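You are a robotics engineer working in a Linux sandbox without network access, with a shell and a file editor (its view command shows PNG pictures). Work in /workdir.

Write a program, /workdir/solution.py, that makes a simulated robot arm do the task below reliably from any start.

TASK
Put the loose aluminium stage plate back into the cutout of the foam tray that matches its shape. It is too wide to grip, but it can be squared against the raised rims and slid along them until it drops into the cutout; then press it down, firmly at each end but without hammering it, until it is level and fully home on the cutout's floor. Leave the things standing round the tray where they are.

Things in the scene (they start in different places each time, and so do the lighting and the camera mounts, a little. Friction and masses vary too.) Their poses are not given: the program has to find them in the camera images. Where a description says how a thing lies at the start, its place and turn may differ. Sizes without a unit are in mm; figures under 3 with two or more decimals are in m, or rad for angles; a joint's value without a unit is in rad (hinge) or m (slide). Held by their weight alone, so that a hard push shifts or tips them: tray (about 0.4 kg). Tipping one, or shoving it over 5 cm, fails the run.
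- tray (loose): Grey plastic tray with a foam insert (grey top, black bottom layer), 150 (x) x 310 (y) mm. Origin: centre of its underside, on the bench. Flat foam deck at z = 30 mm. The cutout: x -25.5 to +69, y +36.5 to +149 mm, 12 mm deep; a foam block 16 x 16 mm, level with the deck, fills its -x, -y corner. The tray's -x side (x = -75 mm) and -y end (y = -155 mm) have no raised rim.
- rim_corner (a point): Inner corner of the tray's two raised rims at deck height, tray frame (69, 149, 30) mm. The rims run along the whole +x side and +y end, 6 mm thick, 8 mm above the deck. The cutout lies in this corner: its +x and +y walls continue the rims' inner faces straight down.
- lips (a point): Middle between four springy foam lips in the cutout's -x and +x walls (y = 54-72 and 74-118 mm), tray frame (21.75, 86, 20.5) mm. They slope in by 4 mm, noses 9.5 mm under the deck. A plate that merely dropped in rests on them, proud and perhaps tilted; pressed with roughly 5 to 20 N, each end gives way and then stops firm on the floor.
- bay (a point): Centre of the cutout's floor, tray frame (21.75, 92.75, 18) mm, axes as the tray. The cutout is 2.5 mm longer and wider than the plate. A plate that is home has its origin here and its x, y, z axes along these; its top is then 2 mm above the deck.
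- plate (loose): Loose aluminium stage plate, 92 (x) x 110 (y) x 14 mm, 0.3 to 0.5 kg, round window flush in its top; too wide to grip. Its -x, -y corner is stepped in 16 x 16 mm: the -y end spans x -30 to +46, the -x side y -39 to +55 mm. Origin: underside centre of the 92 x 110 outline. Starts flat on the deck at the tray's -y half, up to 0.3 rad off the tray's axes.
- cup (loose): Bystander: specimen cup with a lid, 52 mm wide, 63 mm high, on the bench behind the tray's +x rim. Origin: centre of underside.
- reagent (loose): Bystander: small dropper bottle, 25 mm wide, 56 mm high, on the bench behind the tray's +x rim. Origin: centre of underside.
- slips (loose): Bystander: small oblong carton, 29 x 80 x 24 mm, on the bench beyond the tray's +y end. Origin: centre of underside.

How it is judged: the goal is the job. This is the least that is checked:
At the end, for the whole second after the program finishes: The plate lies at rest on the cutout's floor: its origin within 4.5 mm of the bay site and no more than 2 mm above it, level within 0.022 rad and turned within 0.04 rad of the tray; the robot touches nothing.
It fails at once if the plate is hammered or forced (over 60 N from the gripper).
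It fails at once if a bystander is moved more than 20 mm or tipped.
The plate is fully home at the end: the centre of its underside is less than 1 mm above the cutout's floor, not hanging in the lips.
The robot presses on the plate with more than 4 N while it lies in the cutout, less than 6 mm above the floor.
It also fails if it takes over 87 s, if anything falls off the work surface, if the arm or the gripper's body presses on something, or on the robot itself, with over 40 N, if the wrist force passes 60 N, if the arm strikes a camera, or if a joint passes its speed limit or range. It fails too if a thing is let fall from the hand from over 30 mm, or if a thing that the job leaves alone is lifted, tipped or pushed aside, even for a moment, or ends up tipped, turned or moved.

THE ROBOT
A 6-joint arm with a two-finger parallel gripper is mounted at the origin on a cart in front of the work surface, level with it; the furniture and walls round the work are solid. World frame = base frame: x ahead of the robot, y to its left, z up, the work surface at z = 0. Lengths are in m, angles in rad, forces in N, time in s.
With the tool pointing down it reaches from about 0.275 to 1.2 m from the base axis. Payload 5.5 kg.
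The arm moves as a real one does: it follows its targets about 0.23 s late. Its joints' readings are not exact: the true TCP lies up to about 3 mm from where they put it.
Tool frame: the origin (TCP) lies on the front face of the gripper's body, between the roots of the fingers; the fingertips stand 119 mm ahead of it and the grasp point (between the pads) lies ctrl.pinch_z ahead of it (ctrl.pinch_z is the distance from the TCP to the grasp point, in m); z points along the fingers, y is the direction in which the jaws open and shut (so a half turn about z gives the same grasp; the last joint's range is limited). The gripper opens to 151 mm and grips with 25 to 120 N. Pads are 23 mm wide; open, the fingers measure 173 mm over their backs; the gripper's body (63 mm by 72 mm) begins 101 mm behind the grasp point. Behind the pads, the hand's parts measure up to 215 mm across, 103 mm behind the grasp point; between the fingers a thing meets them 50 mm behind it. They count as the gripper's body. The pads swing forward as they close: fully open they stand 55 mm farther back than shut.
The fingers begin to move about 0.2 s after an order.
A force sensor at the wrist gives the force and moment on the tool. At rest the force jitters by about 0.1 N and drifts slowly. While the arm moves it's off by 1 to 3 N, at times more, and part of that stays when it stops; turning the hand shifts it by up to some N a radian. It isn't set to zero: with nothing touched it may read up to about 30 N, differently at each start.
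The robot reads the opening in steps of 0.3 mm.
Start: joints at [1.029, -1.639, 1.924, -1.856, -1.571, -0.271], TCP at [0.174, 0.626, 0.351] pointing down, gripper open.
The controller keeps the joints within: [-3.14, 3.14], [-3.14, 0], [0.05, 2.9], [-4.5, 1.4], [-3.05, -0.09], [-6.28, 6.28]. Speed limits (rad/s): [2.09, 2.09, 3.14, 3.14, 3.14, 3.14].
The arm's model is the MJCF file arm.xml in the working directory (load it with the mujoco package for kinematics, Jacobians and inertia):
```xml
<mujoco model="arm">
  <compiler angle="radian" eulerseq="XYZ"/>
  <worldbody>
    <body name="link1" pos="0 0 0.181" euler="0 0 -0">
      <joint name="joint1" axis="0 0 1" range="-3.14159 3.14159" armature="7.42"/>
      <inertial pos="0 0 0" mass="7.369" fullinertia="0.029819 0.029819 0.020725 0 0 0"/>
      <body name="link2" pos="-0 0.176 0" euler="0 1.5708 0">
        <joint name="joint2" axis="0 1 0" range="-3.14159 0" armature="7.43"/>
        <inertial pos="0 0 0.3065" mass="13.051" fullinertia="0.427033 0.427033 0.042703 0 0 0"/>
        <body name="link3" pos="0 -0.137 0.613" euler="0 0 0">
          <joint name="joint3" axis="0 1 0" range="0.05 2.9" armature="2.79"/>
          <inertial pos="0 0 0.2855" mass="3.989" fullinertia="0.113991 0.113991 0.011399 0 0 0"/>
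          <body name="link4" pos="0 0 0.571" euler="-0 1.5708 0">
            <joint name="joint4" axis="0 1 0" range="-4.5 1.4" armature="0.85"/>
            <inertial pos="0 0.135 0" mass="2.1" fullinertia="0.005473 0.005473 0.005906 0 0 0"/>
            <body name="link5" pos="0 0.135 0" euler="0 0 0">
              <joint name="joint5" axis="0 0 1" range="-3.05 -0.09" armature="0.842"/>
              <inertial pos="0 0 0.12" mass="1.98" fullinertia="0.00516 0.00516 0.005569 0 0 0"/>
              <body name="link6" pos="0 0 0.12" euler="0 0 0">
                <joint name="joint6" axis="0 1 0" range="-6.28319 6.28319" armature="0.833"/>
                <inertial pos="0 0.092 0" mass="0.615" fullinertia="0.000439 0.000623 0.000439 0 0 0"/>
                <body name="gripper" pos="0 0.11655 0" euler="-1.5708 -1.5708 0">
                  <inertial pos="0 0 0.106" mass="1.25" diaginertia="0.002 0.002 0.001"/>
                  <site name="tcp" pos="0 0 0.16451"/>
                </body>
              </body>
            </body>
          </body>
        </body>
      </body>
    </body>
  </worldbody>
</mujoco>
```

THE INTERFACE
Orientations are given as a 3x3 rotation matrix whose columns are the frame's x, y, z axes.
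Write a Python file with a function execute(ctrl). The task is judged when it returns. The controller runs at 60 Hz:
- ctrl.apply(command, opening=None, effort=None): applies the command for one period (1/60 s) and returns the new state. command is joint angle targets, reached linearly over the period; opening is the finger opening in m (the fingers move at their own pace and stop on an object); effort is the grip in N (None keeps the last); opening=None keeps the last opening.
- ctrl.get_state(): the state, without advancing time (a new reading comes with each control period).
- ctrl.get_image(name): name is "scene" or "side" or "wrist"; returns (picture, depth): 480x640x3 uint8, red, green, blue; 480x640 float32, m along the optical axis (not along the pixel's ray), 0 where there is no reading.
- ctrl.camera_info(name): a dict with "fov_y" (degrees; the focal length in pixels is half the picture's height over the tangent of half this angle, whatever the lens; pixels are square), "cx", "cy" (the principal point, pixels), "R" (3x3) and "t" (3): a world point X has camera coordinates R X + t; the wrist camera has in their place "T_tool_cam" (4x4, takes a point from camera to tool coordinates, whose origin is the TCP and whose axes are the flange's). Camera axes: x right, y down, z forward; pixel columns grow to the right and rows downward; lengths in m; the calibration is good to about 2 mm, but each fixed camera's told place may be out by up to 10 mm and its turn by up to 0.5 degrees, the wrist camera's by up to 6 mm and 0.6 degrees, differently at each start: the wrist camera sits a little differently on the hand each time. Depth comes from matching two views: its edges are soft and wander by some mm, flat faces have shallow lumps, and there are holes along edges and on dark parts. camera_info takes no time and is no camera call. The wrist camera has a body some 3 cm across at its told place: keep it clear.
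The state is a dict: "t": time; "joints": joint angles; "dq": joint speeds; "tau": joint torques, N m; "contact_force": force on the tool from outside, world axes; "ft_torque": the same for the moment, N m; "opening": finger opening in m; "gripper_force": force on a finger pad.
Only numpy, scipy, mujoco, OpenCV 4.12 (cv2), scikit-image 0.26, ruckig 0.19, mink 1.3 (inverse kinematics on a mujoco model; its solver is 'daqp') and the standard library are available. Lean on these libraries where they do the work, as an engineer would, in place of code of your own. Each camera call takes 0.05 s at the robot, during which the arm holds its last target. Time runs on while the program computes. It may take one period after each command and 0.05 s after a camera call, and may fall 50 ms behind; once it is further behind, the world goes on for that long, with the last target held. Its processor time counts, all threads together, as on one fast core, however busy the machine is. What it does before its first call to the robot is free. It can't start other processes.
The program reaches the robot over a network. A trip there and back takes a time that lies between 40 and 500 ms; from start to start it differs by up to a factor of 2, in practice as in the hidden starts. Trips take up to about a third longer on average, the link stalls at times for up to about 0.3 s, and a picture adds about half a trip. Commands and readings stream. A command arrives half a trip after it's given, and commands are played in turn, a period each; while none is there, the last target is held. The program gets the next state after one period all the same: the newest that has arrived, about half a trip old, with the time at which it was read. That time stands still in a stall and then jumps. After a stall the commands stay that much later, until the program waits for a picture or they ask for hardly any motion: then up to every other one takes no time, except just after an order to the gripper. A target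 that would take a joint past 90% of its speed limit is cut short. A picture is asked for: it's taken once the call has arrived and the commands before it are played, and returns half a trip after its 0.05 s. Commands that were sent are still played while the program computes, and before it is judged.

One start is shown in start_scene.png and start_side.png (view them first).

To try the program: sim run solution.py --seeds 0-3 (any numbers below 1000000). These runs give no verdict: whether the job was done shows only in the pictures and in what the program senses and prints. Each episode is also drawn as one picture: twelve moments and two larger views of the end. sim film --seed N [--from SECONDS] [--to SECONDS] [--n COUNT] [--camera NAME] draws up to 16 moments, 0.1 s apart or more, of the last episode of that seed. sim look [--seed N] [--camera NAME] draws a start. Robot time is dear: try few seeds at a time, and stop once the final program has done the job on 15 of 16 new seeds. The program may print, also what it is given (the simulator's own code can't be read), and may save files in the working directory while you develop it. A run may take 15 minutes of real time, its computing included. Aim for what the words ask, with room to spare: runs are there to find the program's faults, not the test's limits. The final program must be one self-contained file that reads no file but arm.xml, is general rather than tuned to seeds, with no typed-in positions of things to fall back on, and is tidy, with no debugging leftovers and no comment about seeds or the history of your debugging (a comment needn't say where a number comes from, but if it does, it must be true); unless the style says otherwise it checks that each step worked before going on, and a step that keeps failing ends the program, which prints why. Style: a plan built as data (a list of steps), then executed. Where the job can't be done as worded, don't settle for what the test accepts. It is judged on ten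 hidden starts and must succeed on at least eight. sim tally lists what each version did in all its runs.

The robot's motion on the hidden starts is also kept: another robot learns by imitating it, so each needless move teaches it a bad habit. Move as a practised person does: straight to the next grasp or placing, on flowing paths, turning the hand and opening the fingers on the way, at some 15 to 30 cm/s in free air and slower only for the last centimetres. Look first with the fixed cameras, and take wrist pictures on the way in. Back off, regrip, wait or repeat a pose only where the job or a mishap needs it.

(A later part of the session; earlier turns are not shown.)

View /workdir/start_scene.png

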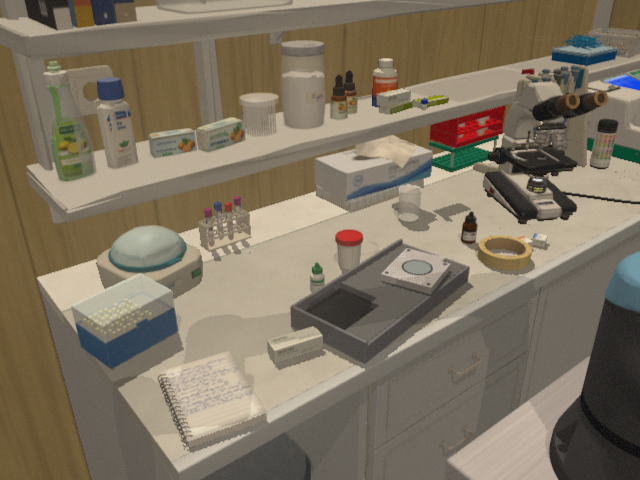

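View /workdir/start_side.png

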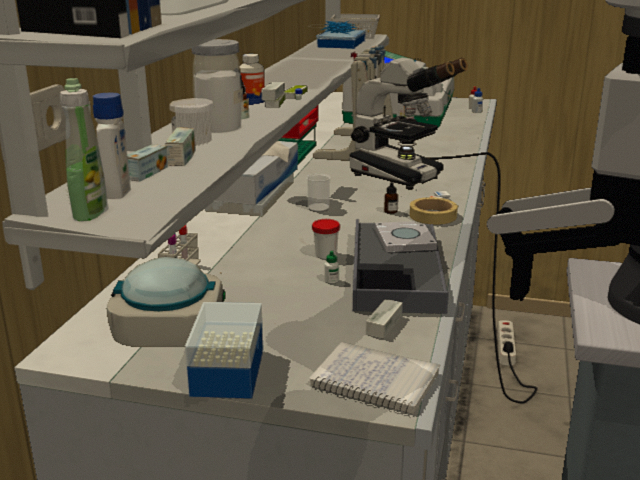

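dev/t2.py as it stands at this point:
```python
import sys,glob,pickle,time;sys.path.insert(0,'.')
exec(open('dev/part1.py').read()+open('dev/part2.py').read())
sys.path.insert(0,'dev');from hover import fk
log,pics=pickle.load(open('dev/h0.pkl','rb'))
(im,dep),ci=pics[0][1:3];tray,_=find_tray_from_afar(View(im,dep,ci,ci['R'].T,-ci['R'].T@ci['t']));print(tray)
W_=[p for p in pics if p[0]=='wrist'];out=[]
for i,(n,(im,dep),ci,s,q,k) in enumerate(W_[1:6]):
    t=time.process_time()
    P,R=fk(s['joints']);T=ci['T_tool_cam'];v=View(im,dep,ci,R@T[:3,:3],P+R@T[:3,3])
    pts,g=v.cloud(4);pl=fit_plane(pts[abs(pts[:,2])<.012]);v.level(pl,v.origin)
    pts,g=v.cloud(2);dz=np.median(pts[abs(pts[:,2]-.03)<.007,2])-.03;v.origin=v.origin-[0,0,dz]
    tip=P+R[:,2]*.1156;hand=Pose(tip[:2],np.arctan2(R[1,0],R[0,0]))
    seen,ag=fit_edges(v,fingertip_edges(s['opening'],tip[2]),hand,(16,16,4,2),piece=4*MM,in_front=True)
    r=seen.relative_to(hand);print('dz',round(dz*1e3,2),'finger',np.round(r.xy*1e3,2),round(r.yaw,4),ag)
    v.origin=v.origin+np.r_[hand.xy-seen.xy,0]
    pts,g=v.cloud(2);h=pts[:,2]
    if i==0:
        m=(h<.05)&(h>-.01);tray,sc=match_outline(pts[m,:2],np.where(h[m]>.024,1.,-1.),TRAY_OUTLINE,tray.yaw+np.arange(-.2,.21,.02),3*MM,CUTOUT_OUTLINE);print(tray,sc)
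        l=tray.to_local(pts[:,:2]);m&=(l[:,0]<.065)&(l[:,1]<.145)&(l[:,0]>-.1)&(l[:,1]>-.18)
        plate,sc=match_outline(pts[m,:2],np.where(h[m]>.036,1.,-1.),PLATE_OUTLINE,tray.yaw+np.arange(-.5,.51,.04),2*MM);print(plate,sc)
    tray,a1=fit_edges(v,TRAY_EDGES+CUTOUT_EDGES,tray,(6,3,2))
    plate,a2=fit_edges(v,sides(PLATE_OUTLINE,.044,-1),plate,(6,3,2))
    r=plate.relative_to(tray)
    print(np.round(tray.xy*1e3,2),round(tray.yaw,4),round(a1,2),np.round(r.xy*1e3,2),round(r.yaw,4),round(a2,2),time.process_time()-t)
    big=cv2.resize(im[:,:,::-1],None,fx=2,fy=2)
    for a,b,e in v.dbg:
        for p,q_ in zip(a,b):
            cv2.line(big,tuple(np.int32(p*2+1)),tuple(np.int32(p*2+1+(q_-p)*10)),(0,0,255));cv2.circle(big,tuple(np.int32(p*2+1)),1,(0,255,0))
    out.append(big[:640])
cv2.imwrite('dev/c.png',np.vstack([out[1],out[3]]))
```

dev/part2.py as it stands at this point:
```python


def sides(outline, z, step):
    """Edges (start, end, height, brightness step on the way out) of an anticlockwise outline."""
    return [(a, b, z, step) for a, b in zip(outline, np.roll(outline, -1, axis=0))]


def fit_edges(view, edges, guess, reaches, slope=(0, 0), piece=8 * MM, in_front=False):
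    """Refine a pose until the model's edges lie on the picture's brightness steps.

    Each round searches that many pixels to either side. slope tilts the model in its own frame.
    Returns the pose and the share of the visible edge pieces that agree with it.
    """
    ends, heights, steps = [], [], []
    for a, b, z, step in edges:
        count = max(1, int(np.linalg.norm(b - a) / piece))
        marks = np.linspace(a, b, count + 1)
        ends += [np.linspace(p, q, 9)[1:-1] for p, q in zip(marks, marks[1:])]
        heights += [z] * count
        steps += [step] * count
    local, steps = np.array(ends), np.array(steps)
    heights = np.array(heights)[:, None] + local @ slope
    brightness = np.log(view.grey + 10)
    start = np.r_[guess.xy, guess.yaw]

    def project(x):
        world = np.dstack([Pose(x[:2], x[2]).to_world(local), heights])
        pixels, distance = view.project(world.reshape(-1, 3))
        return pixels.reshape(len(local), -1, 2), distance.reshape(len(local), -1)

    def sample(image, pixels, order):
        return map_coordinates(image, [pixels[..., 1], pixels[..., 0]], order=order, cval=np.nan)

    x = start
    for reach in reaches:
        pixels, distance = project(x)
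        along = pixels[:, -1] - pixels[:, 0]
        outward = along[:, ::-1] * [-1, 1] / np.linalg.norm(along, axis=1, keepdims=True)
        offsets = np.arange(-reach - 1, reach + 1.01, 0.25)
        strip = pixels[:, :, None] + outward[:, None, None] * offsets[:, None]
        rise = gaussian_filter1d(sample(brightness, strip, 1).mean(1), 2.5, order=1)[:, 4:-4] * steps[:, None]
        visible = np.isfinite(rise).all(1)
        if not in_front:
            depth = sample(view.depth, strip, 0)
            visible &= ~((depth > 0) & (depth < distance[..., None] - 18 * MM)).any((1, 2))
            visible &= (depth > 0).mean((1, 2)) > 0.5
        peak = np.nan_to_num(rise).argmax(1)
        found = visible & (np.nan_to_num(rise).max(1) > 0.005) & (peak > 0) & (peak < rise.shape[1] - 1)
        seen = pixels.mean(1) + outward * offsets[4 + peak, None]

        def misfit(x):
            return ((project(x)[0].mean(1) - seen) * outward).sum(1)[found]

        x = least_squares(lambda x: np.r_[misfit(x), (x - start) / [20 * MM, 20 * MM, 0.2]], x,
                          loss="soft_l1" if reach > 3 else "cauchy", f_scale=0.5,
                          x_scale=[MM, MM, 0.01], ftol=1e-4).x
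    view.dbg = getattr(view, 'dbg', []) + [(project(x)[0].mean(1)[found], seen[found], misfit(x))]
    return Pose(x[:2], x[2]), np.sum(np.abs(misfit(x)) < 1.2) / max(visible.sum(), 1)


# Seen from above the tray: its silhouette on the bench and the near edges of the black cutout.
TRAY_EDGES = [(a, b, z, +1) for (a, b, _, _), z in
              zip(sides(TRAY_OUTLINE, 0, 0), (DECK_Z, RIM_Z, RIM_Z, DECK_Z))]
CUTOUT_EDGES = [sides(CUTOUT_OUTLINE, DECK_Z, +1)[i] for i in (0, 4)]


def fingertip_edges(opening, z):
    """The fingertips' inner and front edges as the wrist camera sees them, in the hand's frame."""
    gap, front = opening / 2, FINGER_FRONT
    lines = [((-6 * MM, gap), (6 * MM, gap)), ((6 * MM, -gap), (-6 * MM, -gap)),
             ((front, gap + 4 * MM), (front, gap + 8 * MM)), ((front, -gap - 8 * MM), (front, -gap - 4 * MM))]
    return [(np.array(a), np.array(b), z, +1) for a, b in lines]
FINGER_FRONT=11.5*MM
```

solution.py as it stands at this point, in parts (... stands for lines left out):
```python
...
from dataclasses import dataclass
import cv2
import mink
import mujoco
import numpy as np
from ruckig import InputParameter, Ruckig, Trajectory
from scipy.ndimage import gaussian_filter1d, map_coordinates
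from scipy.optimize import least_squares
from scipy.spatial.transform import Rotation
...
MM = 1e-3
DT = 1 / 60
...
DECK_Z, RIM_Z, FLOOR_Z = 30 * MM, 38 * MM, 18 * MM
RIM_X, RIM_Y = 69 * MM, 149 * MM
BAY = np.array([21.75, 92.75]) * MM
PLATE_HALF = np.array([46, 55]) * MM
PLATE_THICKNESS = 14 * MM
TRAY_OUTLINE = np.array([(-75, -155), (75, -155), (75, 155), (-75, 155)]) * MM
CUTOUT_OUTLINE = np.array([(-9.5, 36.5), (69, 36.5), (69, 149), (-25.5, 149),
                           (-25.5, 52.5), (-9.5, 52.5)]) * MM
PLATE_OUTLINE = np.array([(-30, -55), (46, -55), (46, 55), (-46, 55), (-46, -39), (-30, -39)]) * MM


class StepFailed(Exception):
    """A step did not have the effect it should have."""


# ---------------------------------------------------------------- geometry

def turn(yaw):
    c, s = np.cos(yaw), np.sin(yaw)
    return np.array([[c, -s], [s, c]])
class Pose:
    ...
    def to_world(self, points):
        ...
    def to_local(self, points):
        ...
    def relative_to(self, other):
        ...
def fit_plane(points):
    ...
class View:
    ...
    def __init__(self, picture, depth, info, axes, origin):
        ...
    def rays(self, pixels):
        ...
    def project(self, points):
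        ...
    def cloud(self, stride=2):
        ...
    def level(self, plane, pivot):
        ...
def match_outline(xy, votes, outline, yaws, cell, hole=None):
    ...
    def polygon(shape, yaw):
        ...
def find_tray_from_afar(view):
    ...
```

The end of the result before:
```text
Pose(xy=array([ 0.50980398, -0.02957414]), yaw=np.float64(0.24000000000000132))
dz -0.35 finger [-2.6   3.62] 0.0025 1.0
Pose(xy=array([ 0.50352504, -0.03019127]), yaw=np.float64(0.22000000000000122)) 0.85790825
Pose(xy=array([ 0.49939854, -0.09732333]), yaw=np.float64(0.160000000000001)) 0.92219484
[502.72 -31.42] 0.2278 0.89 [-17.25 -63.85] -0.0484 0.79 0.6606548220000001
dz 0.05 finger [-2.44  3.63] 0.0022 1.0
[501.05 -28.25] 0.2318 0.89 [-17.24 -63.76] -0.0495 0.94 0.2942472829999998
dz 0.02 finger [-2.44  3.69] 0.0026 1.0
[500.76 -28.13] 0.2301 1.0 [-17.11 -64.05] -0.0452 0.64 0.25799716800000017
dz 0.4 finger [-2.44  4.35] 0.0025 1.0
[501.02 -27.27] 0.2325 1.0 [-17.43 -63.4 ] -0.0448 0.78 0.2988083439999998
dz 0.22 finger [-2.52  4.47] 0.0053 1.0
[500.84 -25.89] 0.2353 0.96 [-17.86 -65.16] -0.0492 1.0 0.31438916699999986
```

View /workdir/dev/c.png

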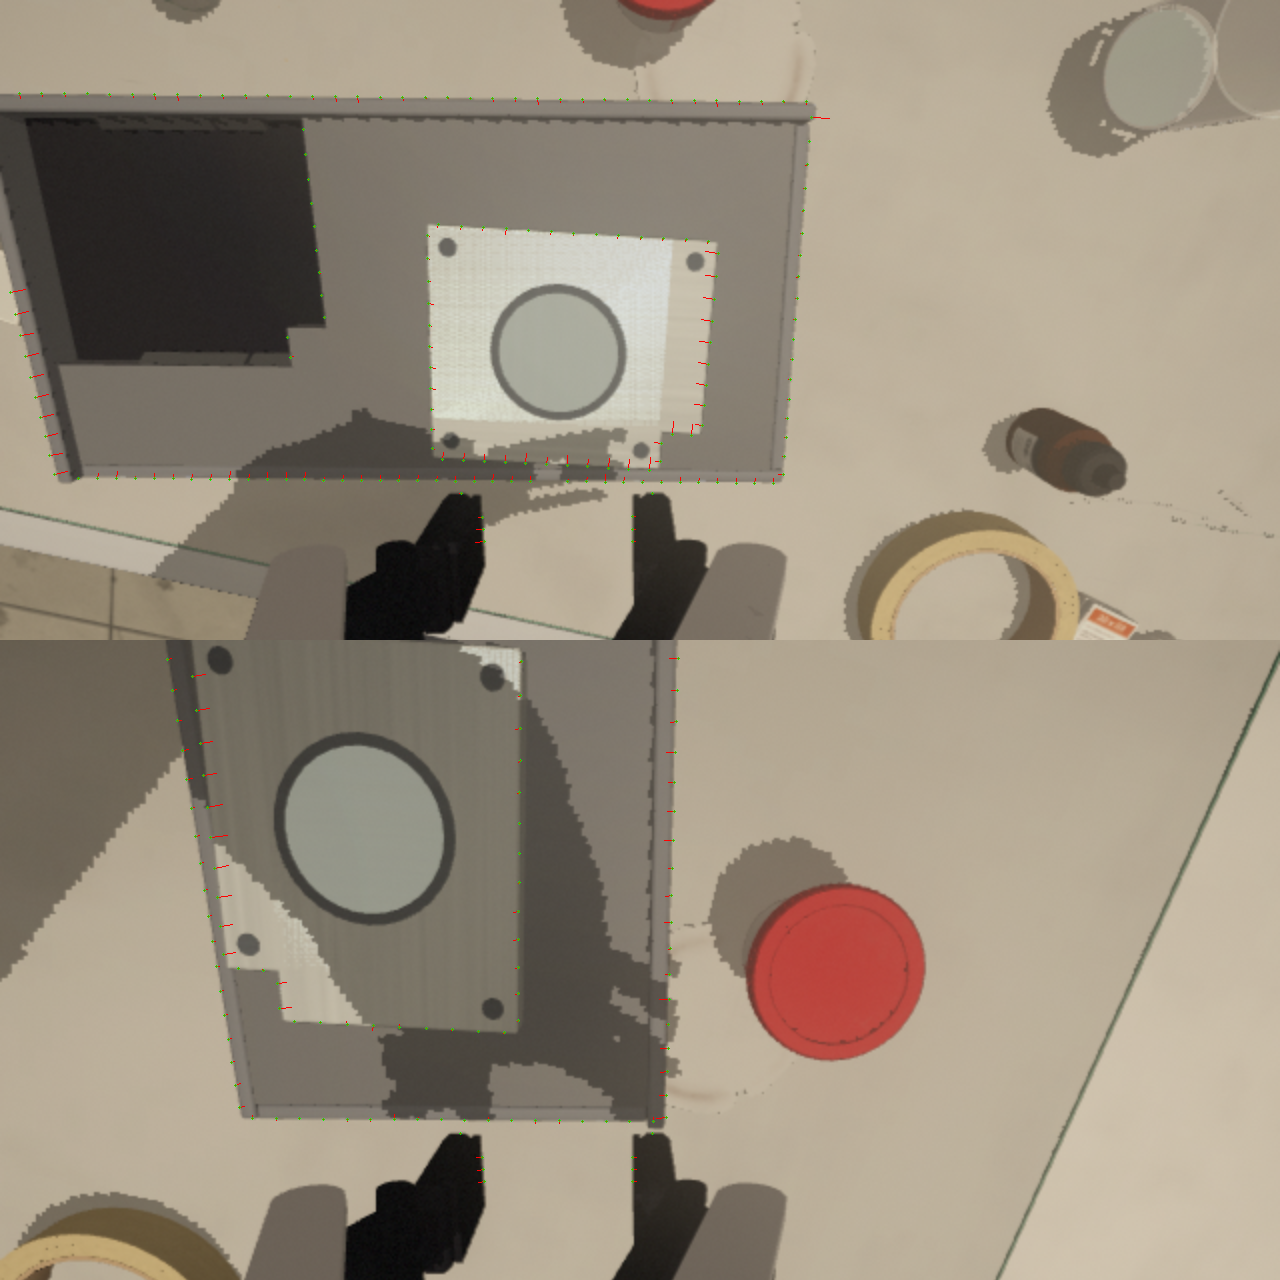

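```bash
cd /workdir; cat > dev/part3.py <<'E'


def level_on_deck(view, pivot):
    """Correct a wrist view's tilt and height so that the bench is level and the deck at DECK_Z."""
    points, _ = view.cloud(stride=6)
    bench = fit_plane(points[np.abs(points[:, 2]) < 15 * MM])
    above = points[:, 2] - np.c_[points[:, :2], np.ones(len(points))] @ bench
    on_deck = np.abs(above - DECK_Z) < 4 * MM
    if on_deck.sum() < 50:
        raise StepFailed("the wrist camera does not see the tray's deck")
    view.level(bench, pivot)
    view.origin[2] += DECK_Z - np.median(view.cloud(stride=6)[0][on_deck, 2])


def plate_top(points, plate):
    """Plane of the plate's top in the plate's frame, from the depth points over it."""
    local = np.c_[plate.to_local(points[:, :2]), points[:, 2]]
    over = np.all(np.abs(local[:, :2]) < PLATE_HALF - 8 * MM, axis=1)
    over &= np.abs(local[:, 2] - DECK_Z - PLATE_THICKNESS / 2) < 20 * MM
    over &= np.any(local[:, :2] > 24 * MM - PLATE_HALF, axis=1)
    if over.sum() < 200:
        raise StepFailed("the wrist camera does not see the plate's top")
    return fit_plane(local[over])


# ---------------------------------------------------------------- motion

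@dataclass
class Leg:
    """A straight move to goal (x, y, z, yaw); the next one sets in blend metres before its end."""
    goal: np.ndarray
    speed: float
    blend: float = 0.0


def distance_profile(length, speed):
    """Distance covered after each control period of a jerk-limited move from rest to rest."""
    request, path = InputParameter(1), Trajectory(1)
    request.current_position, request.target_position = [0.0], [length]
    request.max_velocity, request.max_acceleration, request.max_jerk = [speed], [0.7], [5.0]
    Ruckig(1).calculate(request, path)
    return np.array([path.at_time(min(t, path.duration))[0][0] for t in np.arange(DT, path.duration + DT, DT)])


class Arm:
    """The arm with its tool pointing down. A hand pose is (x, y, z, yaw) of the point midway
    between the fingertips; yaw is the heading of the fingers' front faces and the wrist camera."""

    def __init__(self, ctrl):
        self.ctrl = ctrl
        model = mujoco.MjModel.from_xml_path("arm.xml")
        self.commanded, self.measured = mink.Configuration(model), mink.Configuration(model)
        self.task = mink.FrameTask("tcp", "site", position_cost=1.0, orientation_cost=0.3)
        self.limits = [mink.ConfigurationLimit(model)]
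        self.state = ctrl.get_state()
        self.commanded.update(self.state["joints"])
        self.target = self.hand()

    def tool(self):
        """Measured axes and origin of the tool frame."""
        self.measured.update(self.state["joints"])
        frame = self.measured.get_transform_frame_to_world("tcp", "site").as_matrix()
        return frame[:3, :3], frame[:3, 3]

    def hand(self):
        axes, origin = self.tool()
        return np.r_[origin + axes[:, 2] * FINGER_LENGTH, np.arctan2(axes[1, 0], axes[0, 0])]

    def send(self, hand):
        """Command a hand pose for one period."""
        frame = np.diag([1.0, -1.0, -1.0, 1.0])
        frame[:2, :2] = turn(hand[3]) @ frame[:2, :2]
        frame[:3, 3] = hand[:3] + [0, 0, FINGER_LENGTH]
        self.task.set_target(mink.SE3.from_matrix(frame))
        for _ in range(2):
            velocity = mink.solve_ik(self.commanded, [self.task], DT, "daqp", damping=1e-9, limits=self.limits)
            self.commanded.integrate_inplace(velocity, DT)
        self.target = np.array(hand)
        self.state = self.ctrl.apply(self.commanded.q, opening=OPENING)
        LOG.append((self.target, self.hand(), self.state))

    def follow(self, *legs, force_limit=BUMP_FORCE):
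        """Run through the legs in one flowing motion; stop if the hand meets something firm."""
        shares, begin, previous = [], 0, self.target
        for leg in legs:
            move = leg.goal - previous
            length = max(np.linalg.norm(move * [1, 1, 1, TURN_RADIUS]), 1e-6)
            covered = distance_profile(length, leg.speed)
            shares.append((begin, covered / length, move))
            begin += min(np.searchsorted(covered, length - leg.blend) + 1, len(covered))
            previous = leg.goal
        ticks = np.arange(max(begin + len(share) for begin, share, _ in shares))
        path = self.target + sum(np.outer(np.interp(ticks, begin + np.arange(len(share)), share, left=0), move)
                                 for begin, share, move in shares)
        unloaded = self.state["contact_force"]
        for hand in path:
            self.send(hand)
            force = np.linalg.norm(self.state["contact_force"] - unloaded)
            if force > force_limit:
                self.send(self.hand())
                raise StepFailed(f"the hand met {force:.0f} N on its way")

    def hold(self, seconds):
        for _ in range(round(seconds / DT)):
            self.send(self.target)

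    def press_down(self, lowest):
        self.hold(0.7)
        unloaded = self.state["contact_force"][2]
        while self.state["contact_force"][2] - unloaded < 18 and self.target[2] > lowest:
            self.send(self.target - [0, 0, 2.5 * MM * DT, 0])
        self.hold(1.0)


# ---------------------------------------------------------------- the job

class Job:
    """The steps of the job, and what is known of the tray and the plate."""

    def __init__(self, ctrl):
        self.ctrl, self.arm = ctrl, Arm(ctrl)
        self.tray = None                   # pose in the world
        self.plate = None                  # pose in the tray's frame
        self.top = None                    # plane of the plate's top in the plate's frame
        self.finger_front = FINGER_FRONT
        self.wrist_info = ctrl.camera_info("wrist")
        mount = np.array(self.wrist_info["T_tool_cam"])
        self.mount = mount[:3, :3], mount[:3, 3]

    def at(self, x, y, z, heading):
        """Hand pose given in the tray's frame."""
        return np.r_[self.tray.to_world([x, y]), z, self.tray.yaw + heading]

    def hand_xy(self):
        return self.tray.to_local(self.arm.hand()[:2])

    def top_height(self, x, y):
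        return self.top @ [x, y, 1]

    def wrist_view(self):
        self.arm.hold(SETTLE_TIME)
        picture, depth = self.ctrl.get_image("wrist")
        self.arm.state = self.ctrl.get_state()
        PICS.append((picture, depth, self.wrist_info, self.arm.state, self.arm.target, len(LOG)))
        axes, origin = self.arm.tool()
        view = View(picture, depth, self.wrist_info, axes @ self.mount[0], origin + axes @ self.mount[1])
        level_on_deck(view, self.arm.hand()[:3])
        return view

    def calibrate_mount(self, view):
        """Shift the camera until the fingertips it sees are where the arm says they are."""
        hand = self.arm.hand()
        told = Pose(hand[:2], hand[3])
        edges = fingertip_edges(self.arm.state["opening"], hand[2])
        seen, agreement = fit_edges(view, edges, told, (16, 16, 4, 2), piece=4 * MM, in_front=True)
        print('finger', seen.relative_to(told), agreement)
        if agreement < 0.6:
            raise StepFailed("the wrist camera cannot make out the fingertips")
        view.origin[:2] += told.xy - seen.xy
        axes, origin = self.arm.tool()
        self.mount = axes.T @ view.axes, axes.T @ (view.origin - origin)

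    def measure(self, view, tray, plate, reach):
        """Refine the guessed world poses of the tray and the plate, and keep them."""
        tray, tray_agreement = fit_edges(view, TRAY_EDGES + CUTOUT_EDGES, tray, (reach, 3, 2))
        top = plate_top(view.cloud(stride=3)[0], plate)
        plate, plate_agreement = fit_edges(view, sides(PLATE_OUTLINE, top[2], -1), plate, (reach, 3, 2), top[:2])
        if self.tray is not None: print(' tray moved', np.round(tray.relative_to(self.tray).xy*1e3,1), round(tray.yaw-self.tray.yaw,4), np.round(tray.xy,3), round(tray.yaw,3))
        r=plate.relative_to(tray); print(' t', round(self.arm.state['t'],1), 'plate', np.round(r.xy*1e3,1), round(r.yaw,4), 'top', np.round(top*1e3,1), 'agree %.2f %.2f'%(tray_agreement, plate_agreement))
        if min(tray_agreement, plate_agreement) < 0.35:
            raise StepFailed("the tray or the plate is not where it was expected")
        self.tray, self.plate, self.top = tray, plate.relative_to(tray), top

    def track(self, expected_xy):
        """Measure again, expecting the plate square to the tray at this place."""
        expected = Pose(self.tray.to_world(expected_xy), self.tray.yaw)
        self.measure(self.wrist_view(), self.tray, expected, reach=8)

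    def find_tray(self):
        info = self.ctrl.camera_info("scene")
        axes = np.array(info["R"]).T
        self.tray, score = find_tray_from_afar(View(*self.ctrl.get_image("scene"), info, axes, -axes @ info["t"]))
        if score < 0.45:
            raise StepFailed("the scene camera shows nothing of the tray's size and shape")

    def survey(self):
        self.arm.follow(Leg(self.at(*SURVEY_POINT, TOWARDS_SIDE_RIM), TRAVEL_SPEED))
        view = self.wrist_view()
        self.calibrate_mount(view)
        points, _ = view.cloud(stride=3)
        points = points[(np.abs(points[:, 2] - DECK_Z) < 40 * MM)]
        xy, z = points[:, :2], points[:, 2]
        tray, tray_score = match_outline(xy, np.sign(z - DECK_Z + 6 * MM), TRAY_OUTLINE,
                                         self.tray.yaw + np.arange(-0.2, 0.21, 0.025), 3 * MM, CUTOUT_OUTLINE)
        inside = np.all(np.abs(tray.to_local(xy) + 20 * MM) < np.array([RIM_X, RIM_Y]) + 16 * MM, axis=1)
        plate, plate_score = match_outline(xy[inside], np.sign(z[inside] - DECK_Z - 4 * MM), PLATE_OUTLINE,
                                           tray.yaw + np.arange(-0.5, 0.51, 0.04), 2 * MM)
        print('scores', tray_score, plate_score)
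        if min(tray_score, plate_score) < 0.5:
            raise StepFailed("the wrist camera cannot make out the tray and the plate")
        self.measure(view, tray, plate, reach=6)

    def square(self):
        y = self.plate.xy[1] + FINGER_OFFSET
        start = self.plate.to_world(PLATE_OUTLINE)[:, 0].min() - self.finger_front - CLEARANCE
        end = RIM_X - 2 * PLATE_HALF[0] - self.finger_front + SNUG
        self.arm.follow(Leg(self.at(start, y, HOP_Z, TOWARDS_SIDE_RIM), NEAR_SPEED, 15 * MM),
                        Leg(self.at(start, y, PUSH_Z, TOWARDS_SIDE_RIM), DESCENT_SPEED, 3 * MM),
                        Leg(self.at(end - 6 * MM, y, PUSH_Z, TOWARDS_SIDE_RIM), PUSH_SPEED, 1 * MM),
                        Leg(self.at(end, y, PUSH_Z, TOWARDS_SIDE_RIM), CREEP_SPEED))
        self.track([RIM_X - PLATE_HALF[0], self.plate.xy[1]])
        self.finger_front = self.plate.to_world([-PLATE_HALF[0], FINGER_OFFSET])[0] - self.hand_xy()[0]
        print('front', self.finger_front)

    def slide(self):
        x = self.plate.xy[0] + FINGER_OFFSET
        start = self.plate.xy[1] - PLATE_HALF[1] - self.finger_front - CLEARANCE
        end = RIM_Y - 2 * PLATE_HALF[1] - self.finger_front
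        drift = RIM_X - PLATE_HALF[0] - self.plate.xy[0] + SNUG
        hx, hy = self.hand_xy()
        self.arm.follow(Leg(self.at(hx - 4 * MM, hy, PUSH_Z, TOWARDS_SIDE_RIM), PUSH_SPEED, 3 * MM),
                        Leg(self.at(hx - 4 * MM, hy, HOP_Z, TOWARDS_SIDE_RIM), NEAR_SPEED, 8 * MM),
                        Leg(self.at(x, start, HOP_Z, TOWARDS_END_RIM), NEAR_SPEED, 8 * MM),
                        Leg(self.at(x, start, PUSH_Z, TOWARDS_END_RIM), DESCENT_SPEED, 3 * MM),
                        Leg(self.at(x + drift, end - 10 * MM, PUSH_Z, TOWARDS_END_RIM), PUSH_SPEED, 1 * MM),
                        Leg(self.at(x + drift, end, PUSH_Z, TOWARDS_END_RIM), CREEP_SPEED))
        self.arm.follow(Leg(self.at(x, end - 4 * MM, PUSH_Z, TOWARDS_END_RIM), PUSH_SPEED, 3 * MM),
                        Leg(self.at(x, end - 4 * MM, HOP_Z, TOWARDS_END_RIM), NEAR_SPEED, 8 * MM),
                        Leg(self.at(BAY[0], BAY[1] - PRESS_Y, HOP_Z, TOWARDS_END_RIM), NEAR_SPEED))
        self.track(BAY)

    def press(self, side):
        x, y = self.plate.to_world([0, side * PRESS_Y])
        top = self.top_height(0, side * PRESS_Y)
        self.arm.follow(Leg(self.at(x, y, top + 10 * MM, TOWARDS_END_RIM), NEAR_SPEED, 3 * MM),
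                        Leg(self.at(x, y, top + 3 * MM, TOWARDS_END_RIM), DESCENT_SPEED))
        self.arm.press_down(DECK_Z - 8 * MM)
        self.arm.follow(Leg(self.at(x, y, DECK_Z + 18 * MM, TOWARDS_END_RIM), NEAR_SPEED), force_limit=80)

    def inspect(self):
        self.arm.follow(Leg(self.at(BAY[0], BAY[1] - 55 * MM, 0.09, TOWARDS_END_RIM), NEAR_SPEED), force_limit=80)
        self.track(BAY)


LOG, PICS = [], []


def execute(ctrl):
    job = Job(ctrl)
    try:
        job.find_tray(); job.survey(); job.square(); job.slide(); job.press(-1); job.press(1); job.inspect()
    except StepFailed as e:
        print('FAILED', e)
    import pickle
    name='/workdir/dev/run_%d.pkl' % (abs(hash(float(ctrl.camera_info('scene')['t'][0]))) % 100000)
    print(name); pickle.dump((LOG, PICS), open(name, 'wb'))
E
cat > dev/consts.py <<'E'

# The hand pushes and presses with both fingertips, a fixed distance apart.
OPENING = 45 * MM
FINGER_LENGTH = 115.6 * MM      # TCP to fingertips at this opening
FINGER_FRONT = 11.5 * MM        # half a pad's width
FINGER_OFFSET = 5 * MM          # along the pushed side, away from the plate's stepped corner
TOWARDS_SIDE_RIM, TOWARDS_END_RIM = 0.0, np.pi / 2

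# Fingertip places in the tray's frame.
SURVEY_POINT = np.array([-80, -45, 130]) * MM
PUSH_Z = DECK_Z + 4.5 * MM
HOP_Z = DECK_Z + PLATE_THICKNESS + 14 * MM
CLEARANCE = 8 * MM              # from the plate while coming down beside it
SNUG = 0.7 * MM                 # pushes aim this far into the side rim
PRESS_Y = 38 * MM               # from the plate's middle to where each end is pressed

TRAVEL_SPEED, NEAR_SPEED, DESCENT_SPEED, PUSH_SPEED, CREEP_SPEED = 0.30, 0.18, 0.08, 0.07, 0.02
TURN_RADIUS = 0.12              # path length that a radian of turning counts as
SETTLE_TIME = 0.4
BUMP_FORCE = 20.0
E
python - <<'E'
a=open('dev/part1.py').read();b=open('dev/part2.py').read().replace("FINGER_FRONT=11.5*MM\n","");c=open('dev/part3.py').read()
k="\n\nclass StepFailed"
a=a.replace(k,open('dev/consts.py').read()+k)
open('solution.py','w').write(a+b+c)
E
sim run solution.py --seeds 1
```

```text
seed 1: ran (31.94 s, 0.33 s of it while the program computed)
  peaks (forces smoothed over 0.04 s; joint_speed as a share of its limit): {'wrist_N': 43.44, 'joint_speed': 0.42}
  printed:
    finger Pose(xy=array([-0.00322109,  0.00468311]), yaw=np.float64(0.002582449016838878)) 1.0
    scores 0.8486276 0.9238224
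     tray moved [-8.2  2.8] -0.0086 [ 0.501 -0.029] 0.231
     t 4.2 plate [-17.2 -63.9] -0.0468 top [ 6.1  0.  44.2] agree 0.87 0.71
     tray moved [1.2 1.2] 0.0053 [ 0.502 -0.027] 0.237
     t 7.3 plate [ 22.7 -62.4] -0.0009 top [ 2.3 -0.4 44.2] agree 0.96 0.50
    front 0.012220569377970513
     tray moved [-0.3  0.1] 0.0024 [ 0.502 -0.027] 0.239
     t 14.4 plate [21.3 92.6] -0.0059 top [-40.7 -49.5  36.5] agree 0.84 0.82
     tray moved [ 1.4 -1.2] 0.0002 [ 0.503 -0.028] 0.239
     t 30.5 plate [21.5 91.4] -0.0081 top [-1.6  0.7 31.6] agree 0.75 1.00
    /workdir/dev/run_224.pkl
seed 1 drawn, picture: /workdir/pics/film_23_1.png
1 run
```

View /workdir/pics/film_23_1.png

```bash
cd /workdir; python -c "import matplotlib" ; cat > dev/p.py <<'E'
import pickle,sys,numpy as np,cv2
L,P=pickle.load(open(sys.argv[1],'rb'))
ims=[p[0][:,:,::-1] for p in P]
while len(ims)%2:ims.append(ims[0]*0)
cv2.imwrite('dev/c.png',np.vstack([np.hstack(ims[i:i+2]) for i in range(0,len(ims),2)]))
f0=L[P[0][5]-1][2]['contact_force']
if len(sys.argv)>2:
  for tg,h,s in L[P[0][5]::int(sys.argv[2])]:
    print('%.2f'%s['t'],np.round(tg[:3]*1e3,1),np.round(h[:3]*1e3,2),np.round(s['contact_force']-f0,1),round(s['opening']*1e3,1))
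E
python dev/p.py dev/run_224.pkl 10
```

View /workdir/dev/c.png

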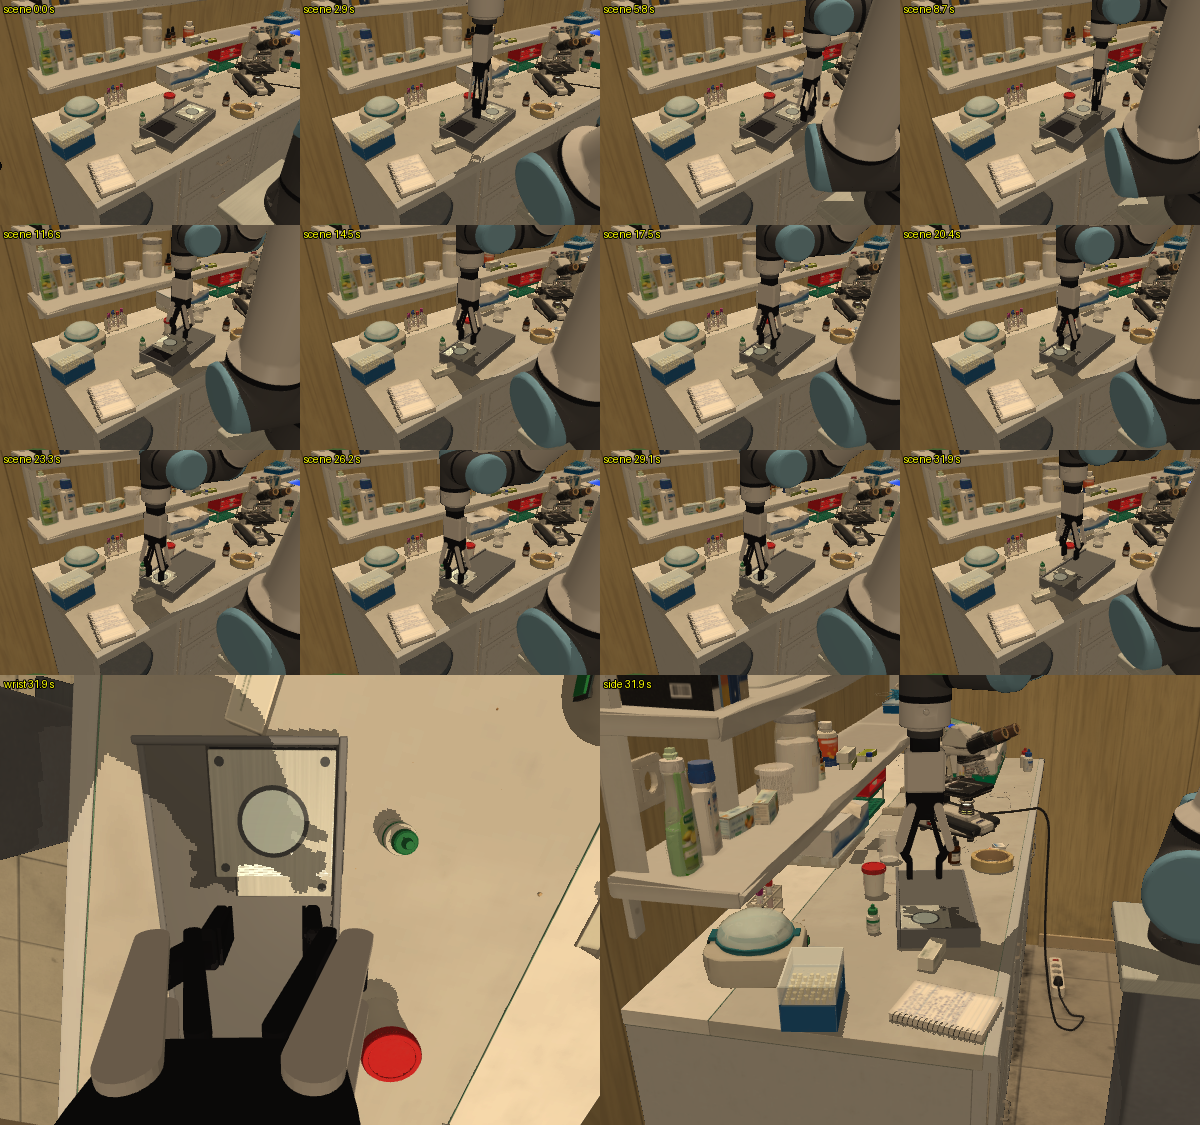

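```text
4.39 [442.8 -92.3 130. ] [442.76 -92.26 129.99] [-0.6  0.2  0.4] 45.1
4.55 [442.1 -93.2 125.1] [442.76 -92.26 129.95] [-0.5  0.3  0.4] 45.1
4.72 [439.  -97.2 103.4] [442.8  -92.3  129.98] [-0.5  0.3  0.4] 45.1
4.89 [ 434.9 -102.3   75.2] [442.54 -92.9  127.4 ] [-0.1  0.1  1.1] 45.1
5.06 [ 432.6 -105.2   57.6] [440.88 -95.36 114.51] [-1.4  0.1  1. ] 45.1
5.23 [ 432.4 -105.5   44.1] [437.65 -99.66  91.57] [ 0.1  1.4 -0. ] 45.1
5.39 [ 432.7 -105.4   34.9] [ 434.58 -103.12   70.97] [-1.3 -0.4 -0.9] 45.1
5.55 [ 440.2 -103.7   34.5] [ 433.18 -104.91   55.46] [ 0.4 -0.3  1. ] 45.1
5.72 [ 451.6 -101.    34.5] [ 432.57 -105.32   42.49] [-1.   0.  -0.8] 45.1
5.89 [463.  -98.3  34.5] [ 434.82 -104.82   36.41] [-1.1  0.1 -0.1] 45.1
6.06 [473.6 -95.8  34.5] [ 442.72 -103.15   34.98] [-0.8 -0.9  1.8] 45.1
6.22 [476.9 -95.   34.5] [ 452.65 -100.81   34.66] [-1.9  0.6  2.5] 45.1
6.40 [480.2 -94.3  34.5] [464.8  -97.97  34.61] [-1.2  0.8  2. ] 45.1
6.53 [481.7 -93.9  34.5] [471.58 -96.43  34.58] [-1.   0.1  1.4] 45.1
6.72 [481.7 -93.9  34.5] [476.73 -95.08  34.52] [-2.  -0.9  1.8] 45.1
6.88 [481.7 -93.9  34.5] [479.92 -94.31  34.48] [-2.2  0.2  2.2] 45.1
7.47 [480.6 -94.2  34.5] [481.58 -93.96  34.47] [-2.9 -0.7  2.6] 45.1
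7.64 [477.7 -94.9  37.3] [481.6  -93.97  34.48] [-2.9 -0.8  2.5] 45.1
7.81 [477.7 -94.9  50.6] [481.29 -94.06  34.51] [-0.4  0.2  0.9] 45.1
7.96 [479.2 -96.   57.9] [479.53 -94.37  34.82] [-0.   0.2  0.4] 45.1
8.15 [ 487.2 -101.7   58. ] [477.99 -94.75  41.64] [-0.  -0.4  0.3] 45.1
8.32 [ 498.8 -110.    58. ] [478.25 -95.21  51.73] [-1.1  0.   1. ] 45.1
8.47 [ 510.5 -118.4   58. ] [481.53 -97.64  56.35] [-0.3  0.6 -0.3] 45.1
8.64 [ 522.1 -126.7   58. ] [ 489.75 -103.53   57.65] [-0.9  0.3  0.6] 45.1
8.82 [ 533.8 -135.1   58. ] [ 501.13 -111.68   58.05] [ 0.4 -0.9  0.4] 45.1
8.93 [ 545.5 -143.5   58. ] [ 508.55 -117.01   58.09] [-1.   0.4 -0.4] 45.1
9.15 [ 556.3 -151.2   58. ] [ 524.19 -128.23   58.1 ] [0.5 0.3 1.5] 45.1
9.31 [ 561.  -154.5   56.7] [ 535.3  -136.14   58.12] [1.2 0.4 0.2] 45.1
9.47 [ 561.2 -154.7   45.5] [ 546.78 -144.37   58.1 ] [0.3 0.2 0. ] 45.1
9.60 [ 561.2 -154.6   35.3] [ 554.05 -149.61   58.07] [0.8 1.1 1.2] 45.1
9.80 [ 559.7 -148.    34.5] [ 559.92 -153.75   53.86] [ 1.3 -0.1  2.3] 45.1
9.94 [ 557.  -136.7   34.5] [ 560.91 -154.49   45.53] [1.2 0.5 0. ] 45.1
10.15 [ 554.3 -125.3   34.5] [ 560.6  -152.48   36.77] [ 1.4 -0.   1.1] 45.1
10.30 [ 551.7 -113.9   34.5] [ 559.15 -145.77   35.15] [ 3.  -5.8  1.9] 45.1
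10.47 [ 549.  -102.6   34.5] [ 556.71 -135.1    34.76] [ 1.5 -1.1  1.4] 45.1
10.63 [546.3 -91.2  34.5] [ 554.23 -124.51   34.64] [ 0.9 -1.1  0.6] 45.1
10.82 [543.7 -79.9  34.5] [ 551.31 -112.05   34.61] [-0.3 -0.   0.9] 45.1
10.97 [541.  -68.5  34.5] [ 548.66 -101.23   34.52] [ 0.8 -0.9  1.5] 45.1
11.14 [538.4 -57.1  34.5] [546.01 -89.84  34.51] [ 0.5 -0.6  0.2] 45.1
11.31 [535.7 -45.8  34.5] [543.36 -78.52  34.5 ] [0.1 0.3 0.9] 45.1
11.47 [533.  -34.4  34.5] [540.66 -67.13  34.47] [ 0.8 -1.1 -0.3] 45.1
11.62 [530.4 -23.1  34.5] [538.3  -56.94  34.5 ] [ 0.1 -1.2  0.6] 45.1
11.78 [527.7 -11.7  34.5] [535.8  -46.16  34.52] [ 1.1 -0.6  0.9] 45.1
11.97 [526.   -4.5  34.5] [532.9  -33.11  34.63] [ 1.6 -1.4  1.7] 45.1
12.14 [525.3  -1.7  34.5] [530.06 -21.66  34.48] [ 1.4  0.3 -0.4] 45.1
12.31 [524.6   1.5  34.5] [527.6  -11.26  34.49] [1.4 0.4 0.1] 45.1
12.46 [523.8   4.7  34.5] [526.29  -5.83  34.48] [ 0.7 -0.6  0.1] 45.1
12.63 [523.6   5.1  34.5] [525.27  -1.72  34.48] [0.9 0.2 0.7] 45.1
12.80 [523.6   1.5  35.8] [524.5    1.67  34.5 ] [ 1.  -0.5 -0. ] 45.1
12.97 [523.6   1.2  47.8] [523.88   4.02  34.5 ] [ 1.9 -0.7  0.4] 45.1
13.15 [522.8   3.   57.5] [523.6    2.99  34.8 ] [1.  0.8 0.5] 45.1
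13.29 [516.8  16.4  58. ] [523.45   1.91  38.45] [ 1.5  1.2 -0. ] 45.1
13.45 [511.   29.4  58. ] [523.57   1.63  48.03] [ 0.8 -0.3  1.1] 45.1
13.65 [510.3  30.9  58. ] [521.05   7.42  55.96] [2.  0.  0.3] 45.1
13.82 [510.3  30.9  58. ] [515.54  19.59  57.54] [ 1.8 -0.1 -0.2] 45.1
13.93 [510.3  30.9  58. ] [512.71  25.74  57.81] [0.9 1.3 0.5] 45.1
14.51 [510.1  30.9  56.1] [510.33  30.9   57.99] [1.1 0.8 0.4] 45.1
14.68 [509.4  30.7  49. ] [510.33  30.89  58.  ] [1.2 0.7 0.4] 45.1
14.88 [509.3  30.7  43.4] [510.35  30.8   57.06] [1.3 0.5 1.2] 45.1
15.04 [509.3  30.7  41.4] [509.79  30.77  52.29] [1.1 0.5 0.6] 45.1
15.15 [509.3  30.7  41.4] [509.51  30.74  48.81] [1.  0.1 0.5] 45.1
15.38 [509.3  30.7  41.4] [509.25  30.73  42.96] [1.6 0.2 0.3] 45.1
15.53 [509.3  30.7  41.4] [509.29  30.7   41.8 ] [1.1 0.7 0.5] 45.1
15.70 [509.3  30.7  41.4] [509.25  30.71  41.46] [1.1 0.3 0.4] 45.1
15.84 [509.3  30.7  41. ] [509.27  30.72  41.41] [1.  0.5 0.4] 45.1
16.03 [509.3  30.7  40.6] [509.26  30.73  41.37] [0.8 0.5 0.4] 45.1
16.19 [509.3  30.7  40.2] [509.3   30.71  41.23] [1.  0.5 0.5] 45.1
16.38 [509.3  30.7  39.8] [509.29  30.71  40.8 ] [1.  0.5 0.8] 45.1
16.49 [509.3  30.7  39.3] [509.26  30.76  40.5 ] [0.9 0.6 0.6] 45.1
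16.70 [509.3  30.7  38.9] [509.33  30.7   40.05] [0.8 0.6 0.7] 45.1
16.86 [509.3  30.7  38.5] [509.3   30.72  39.68] [1.  0.7 0.5] 45.1
17.02 [509.3  30.7  38.1] [509.3   30.71  39.3 ] [0.9 0.6 0.7] 45.1
17.19 [509.3  30.7  37.7] [509.35  30.65  38.92] [0.9 0.8 1.1] 45.1
17.37 [509.3  30.7  37.3] [509.36  30.65  38.5 ] [1.1 0.1 1.2] 45.1
17.52 [509.3  30.7  36.8] [509.33  30.65  38.12] [1.1 0.2 1.7] 45.1
17.68 [509.3  30.7  36.4] [509.35  30.71  37.69] [0.8 0.8 0.5] 45.1
17.87 [509.3  30.7  36. ] [509.32  30.7   37.21] [1.1 0.9 1.8] 45.1
18.02 [509.3  30.7  35.6] [509.36  30.67  36.91] [0.2 0.5 2.9] 45.1
18.21 [509.3  30.7  35.2] [509.39  30.59  36.45] [0.4 0.2 3. ] 45.1
18.38 [509.3  30.7  34.8] [509.38  30.66  36.04] [ 0.5 -0.   3.5] 45.1
18.52 [509.3  30.7  34.3] [509.42  30.61  35.66] [0.3 0.2 3.6] 45.1
18.71 [509.3  30.7  33.9] [509.43  30.61  35.23] [ 0.5 -0.1  3.5] 45.1
18.85 [509.3  30.7  33.5] [509.45  30.64  34.88] [0.8 0.3 3.7] 45.1
19.02 [509.3  30.7  33.1] [509.44  30.62  34.45] [0.6 0.  3.9] 45.1
19.20 [509.3  30.7  32.7] [509.5   30.62  34.05] [ 0.6 -0.   4. ] 45.1
19.38 [509.3  30.7  32.3] [509.54  30.61  33.64] [1.  0.1 4. ] 45.1
19.53 [509.3  30.7  31.8] [509.58  30.6   33.27] [1.1 0.  4.1] 45.1
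19.70 [509.3  30.7  31.4] [509.3   30.71  32.63] [0.9 0.3 0.7] 45.1
19.88 [509.3  30.7  31. ] [509.28  30.72  32.17] [1.2 0.5 0.5] 45.1
20.02 [509.3  30.7  30.6] [509.28  30.73  31.78] [1.  0.6 0.4] 45.1
20.15 [509.3  30.7  30.2] [509.28  30.72  31.46] [0.9 0.5 0.5] 45.1
20.37 [509.3  30.7  29.8] [509.56  30.74  31.22] [-2.5  2.1 10.4] 45.1
20.53 [509.3  30.7  29.3] [509.87  30.69  31.14] [-4.4  3.4 18.2] 45.1
20.70 [509.3  30.7  29.3] [510.23  30.59  31.09] [-6.1  4.  25.9] 45.1
20.83 [509.3  30.7  29.3] [510.48  30.51  31.03] [-7.8  4.2 31.7] 45.1
21.04 [509.3  30.7  29.3] [510.74  30.49  30.99] [-10.9   5.3  39. ] 45.1
21.20 [509.3  30.7  29.3] [510.85  30.41  30.94] [-9.   5.  37.2] 45.1
21.38 [509.3  30.7  29.3] [510.86  30.43  30.94] [-9.2  4.9 37.5] 45.1
21.50 [509.3  30.7  29.3] [510.82  30.41  30.92] [-9.3  4.9 37.7] 45.1
21.71 [509.3  30.7  32.1] [510.86  30.42  30.97] [-9.3  5.  37.7] 45.1
21.87 [509.3  30.7  43.7] [510.83  30.4   30.94] [-9.1  4.8 37.4] 45.1
22.02 [509.3  30.7  48. ] [510.1  30.5  31.4] [ 0.9  0.5 -0.4] 45.1
22.19 [508.6  33.5  47.9] [509.24  30.76  37.63] [1.2 0.9 0.3] 45.1
22.36 [504.3  51.8  47. ] [509.39  30.71  44.64] [1.  0.4 0.8] 45.1
22.54 [497.5  80.4  45.7] [509.11  31.68  47.25] [1.3 0.2 0.7] 45.1
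22.68 [492.7 100.7  44.8] [507.73  37.89  47.49] [ 2.  -0.9  1. ] 45.1
22.88 [491.7 104.7  42.2] [502.18  62.09  46.58] [1.3 0.5 1. ] 45.1
23.04 [491.7 104.7  37.7] [496.51  85.73  45.46] [ 1.2  1.2 -0.1] 45.1
23.18 [491.7 104.7  37.6] [493.5   97.94  44.44] [1.7 1.4 0.9] 45.1
23.37 [491.7 104.7  37.6] [492.09 103.25  40.5 ] [0.8 0.5 0.5] 45.1
23.53 [491.7 104.7  37.6] [491.76 104.34  38.34] [1.2 0.7 0.4] 45.1
23.66 [491.7 104.7  37.6] [491.75 104.53  37.87] [1.1 0.5 0.6] 45.1
23.87 [491.7 104.7  37.4] [491.73 104.64  37.67] [1.2 0.7 0.6] 45.1
24.03 [491.7 104.7  37. ] [491.71 104.66  37.63] [1.4 0.6 0.6] 45.1
24.20 [491.7 104.7  36.6] [491.73 104.67  37.5 ] [1.2 0.7 0.8] 45.1
24.38 [491.7 104.7  36.2] [491.72 104.67  37.2 ] [1.2 0.7 0.6] 45.1
24.54 [491.7 104.7  35.7] [491.75 104.65  36.85] [1.3 0.6 0.4] 45.1
24.71 [491.7 104.7  35.3] [491.73 104.68  36.43] [1.2 0.9 0.5] 45.1
24.84 [491.7 104.7  34.9] [491.73 104.66  36.1 ] [1.1 0.7 0.7] 45.1
25.02 [491.7 104.7  34.5] [491.71 104.68  35.61] [1.4 0.7 0.7] 45.1
25.21 [491.7 104.7  34.1] [491.7  104.64  35.16] [1.2 0.7 0.9] 45.1
25.35 [491.7 104.7  33.7] [491.69 104.68  34.79] [1.2 0.6 0.6] 45.1
25.53 [491.7 104.7  33.2] [491.74 104.69  34.37] [1.4 0.7 0.4] 45.1
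25.71 [491.7 104.7  32.8] [491.73 104.69  33.9 ] [1.5 0.7 0.5] 45.1
25.84 [491.7 104.7  32.4] [491.7  104.67  33.61] [1.4 0.8 0.6] 45.1
26.02 [491.7 104.7  32. ] [491.71 104.67  33.18] [1.2 0.7 0.6] 45.1
26.21 [491.7 104.7  31.6] [491.72 104.66  32.71] [1.4 0.8 0.4] 45.1
26.38 [491.7 104.7  31.2] [491.71 104.66  32.3 ] [1.3 0.7 0.3] 45.1
26.53 [491.7 104.7  30.7] [491.76 104.67  31.93] [1.  0.4 0.3] 45.1
26.70 [491.7 104.7  30.3] [491.72 104.68  31.47] [1.1 0.6 0.6] 45.1
26.80 [491.7 104.7  29.9] [491.79 104.65  31.29] [-0.3  0.6  4.1] 45.1
27.03 [491.7 104.7  29.5] [492.18 104.69  31.13] [-3.8  2.2 15.2] 45.1
27.18 [491.7 104.7  29.2] [492.4  104.67  31.1 ] [-5.   2.4 19.6] 45.1
27.37 [491.7 104.7  29.2] [492.73 104.66  31.02] [-7.7  3.4 28. ] 45.1
27.52 [491.7 104.7  29.2] [493.07 104.64  31.  ] [-8.6  3.7 33.7] 45.1
27.70 [491.7 104.7  29.2] [493.39 104.61  30.94] [-9.7  4.1 38.8] 45.1
27.86 [491.7 104.7  29.2] [493.36 104.61  30.89] [-11.1   4.2  41.3] 45.1
28.02 [491.7 104.7  29.2] [493.36 104.59  30.9 ] [-11.5   4.3  41.9] 45.1
28.20 [491.7 104.7  29.2] [493.39 104.59  30.91] [-11.5   4.4  42. ] 45.1
28.35 [491.7 104.7  35.1] [493.38 104.62  30.92] [-11.5   4.3  42. ] 45.1
28.53 [491.7 104.7  46.3] [493.32 104.62  30.91] [-9.9  4.  38.5] 45.1
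28.68 [491.7 104.6  48. ] [492.27 104.62  31.52] [ 0.8  0.8 -0.5] 45.1
28.88 [493.1  98.9  50.7] [491.74 104.65  39.87] [1.4 0.7 1.5] 45.1
29.04 [498.3  77.9  60.5] [491.91 104.51  45.83] [1.5 1.  0.5] 45.1
29.20 [504.8  51.3  72.8] [492.57 101.1   49.02] [ 0.5  1.6 -0. ] 45.1
29.37 [510.9  26.6  84.4] [495.62  89.1   55.08] [1.3 1.7 0.5] 45.1
29.53 [513.7  15.2  89.7] [500.13  71.24  63.52] [ 1.4  0.8 -0.3] 45.1
29.68 [513.9  14.5  90. ] [505.6   49.99  73.49] [ 1.7  0.9 -0.4] 45.1
29.84 [513.9  14.5  90. ] [510.63  29.67  83.03] [ 2.1 -0.4  1.3] 45.1
30.03 [513.9  14.5  90. ] [513.27  17.84  88.45] [1.5 0.3 0.6] 45.1
Traceback (most recent call last):
  File "<string>", line 1, in <module>
    import matplotlib
ModuleNotFoundError: No module named 'matplotlib'
```

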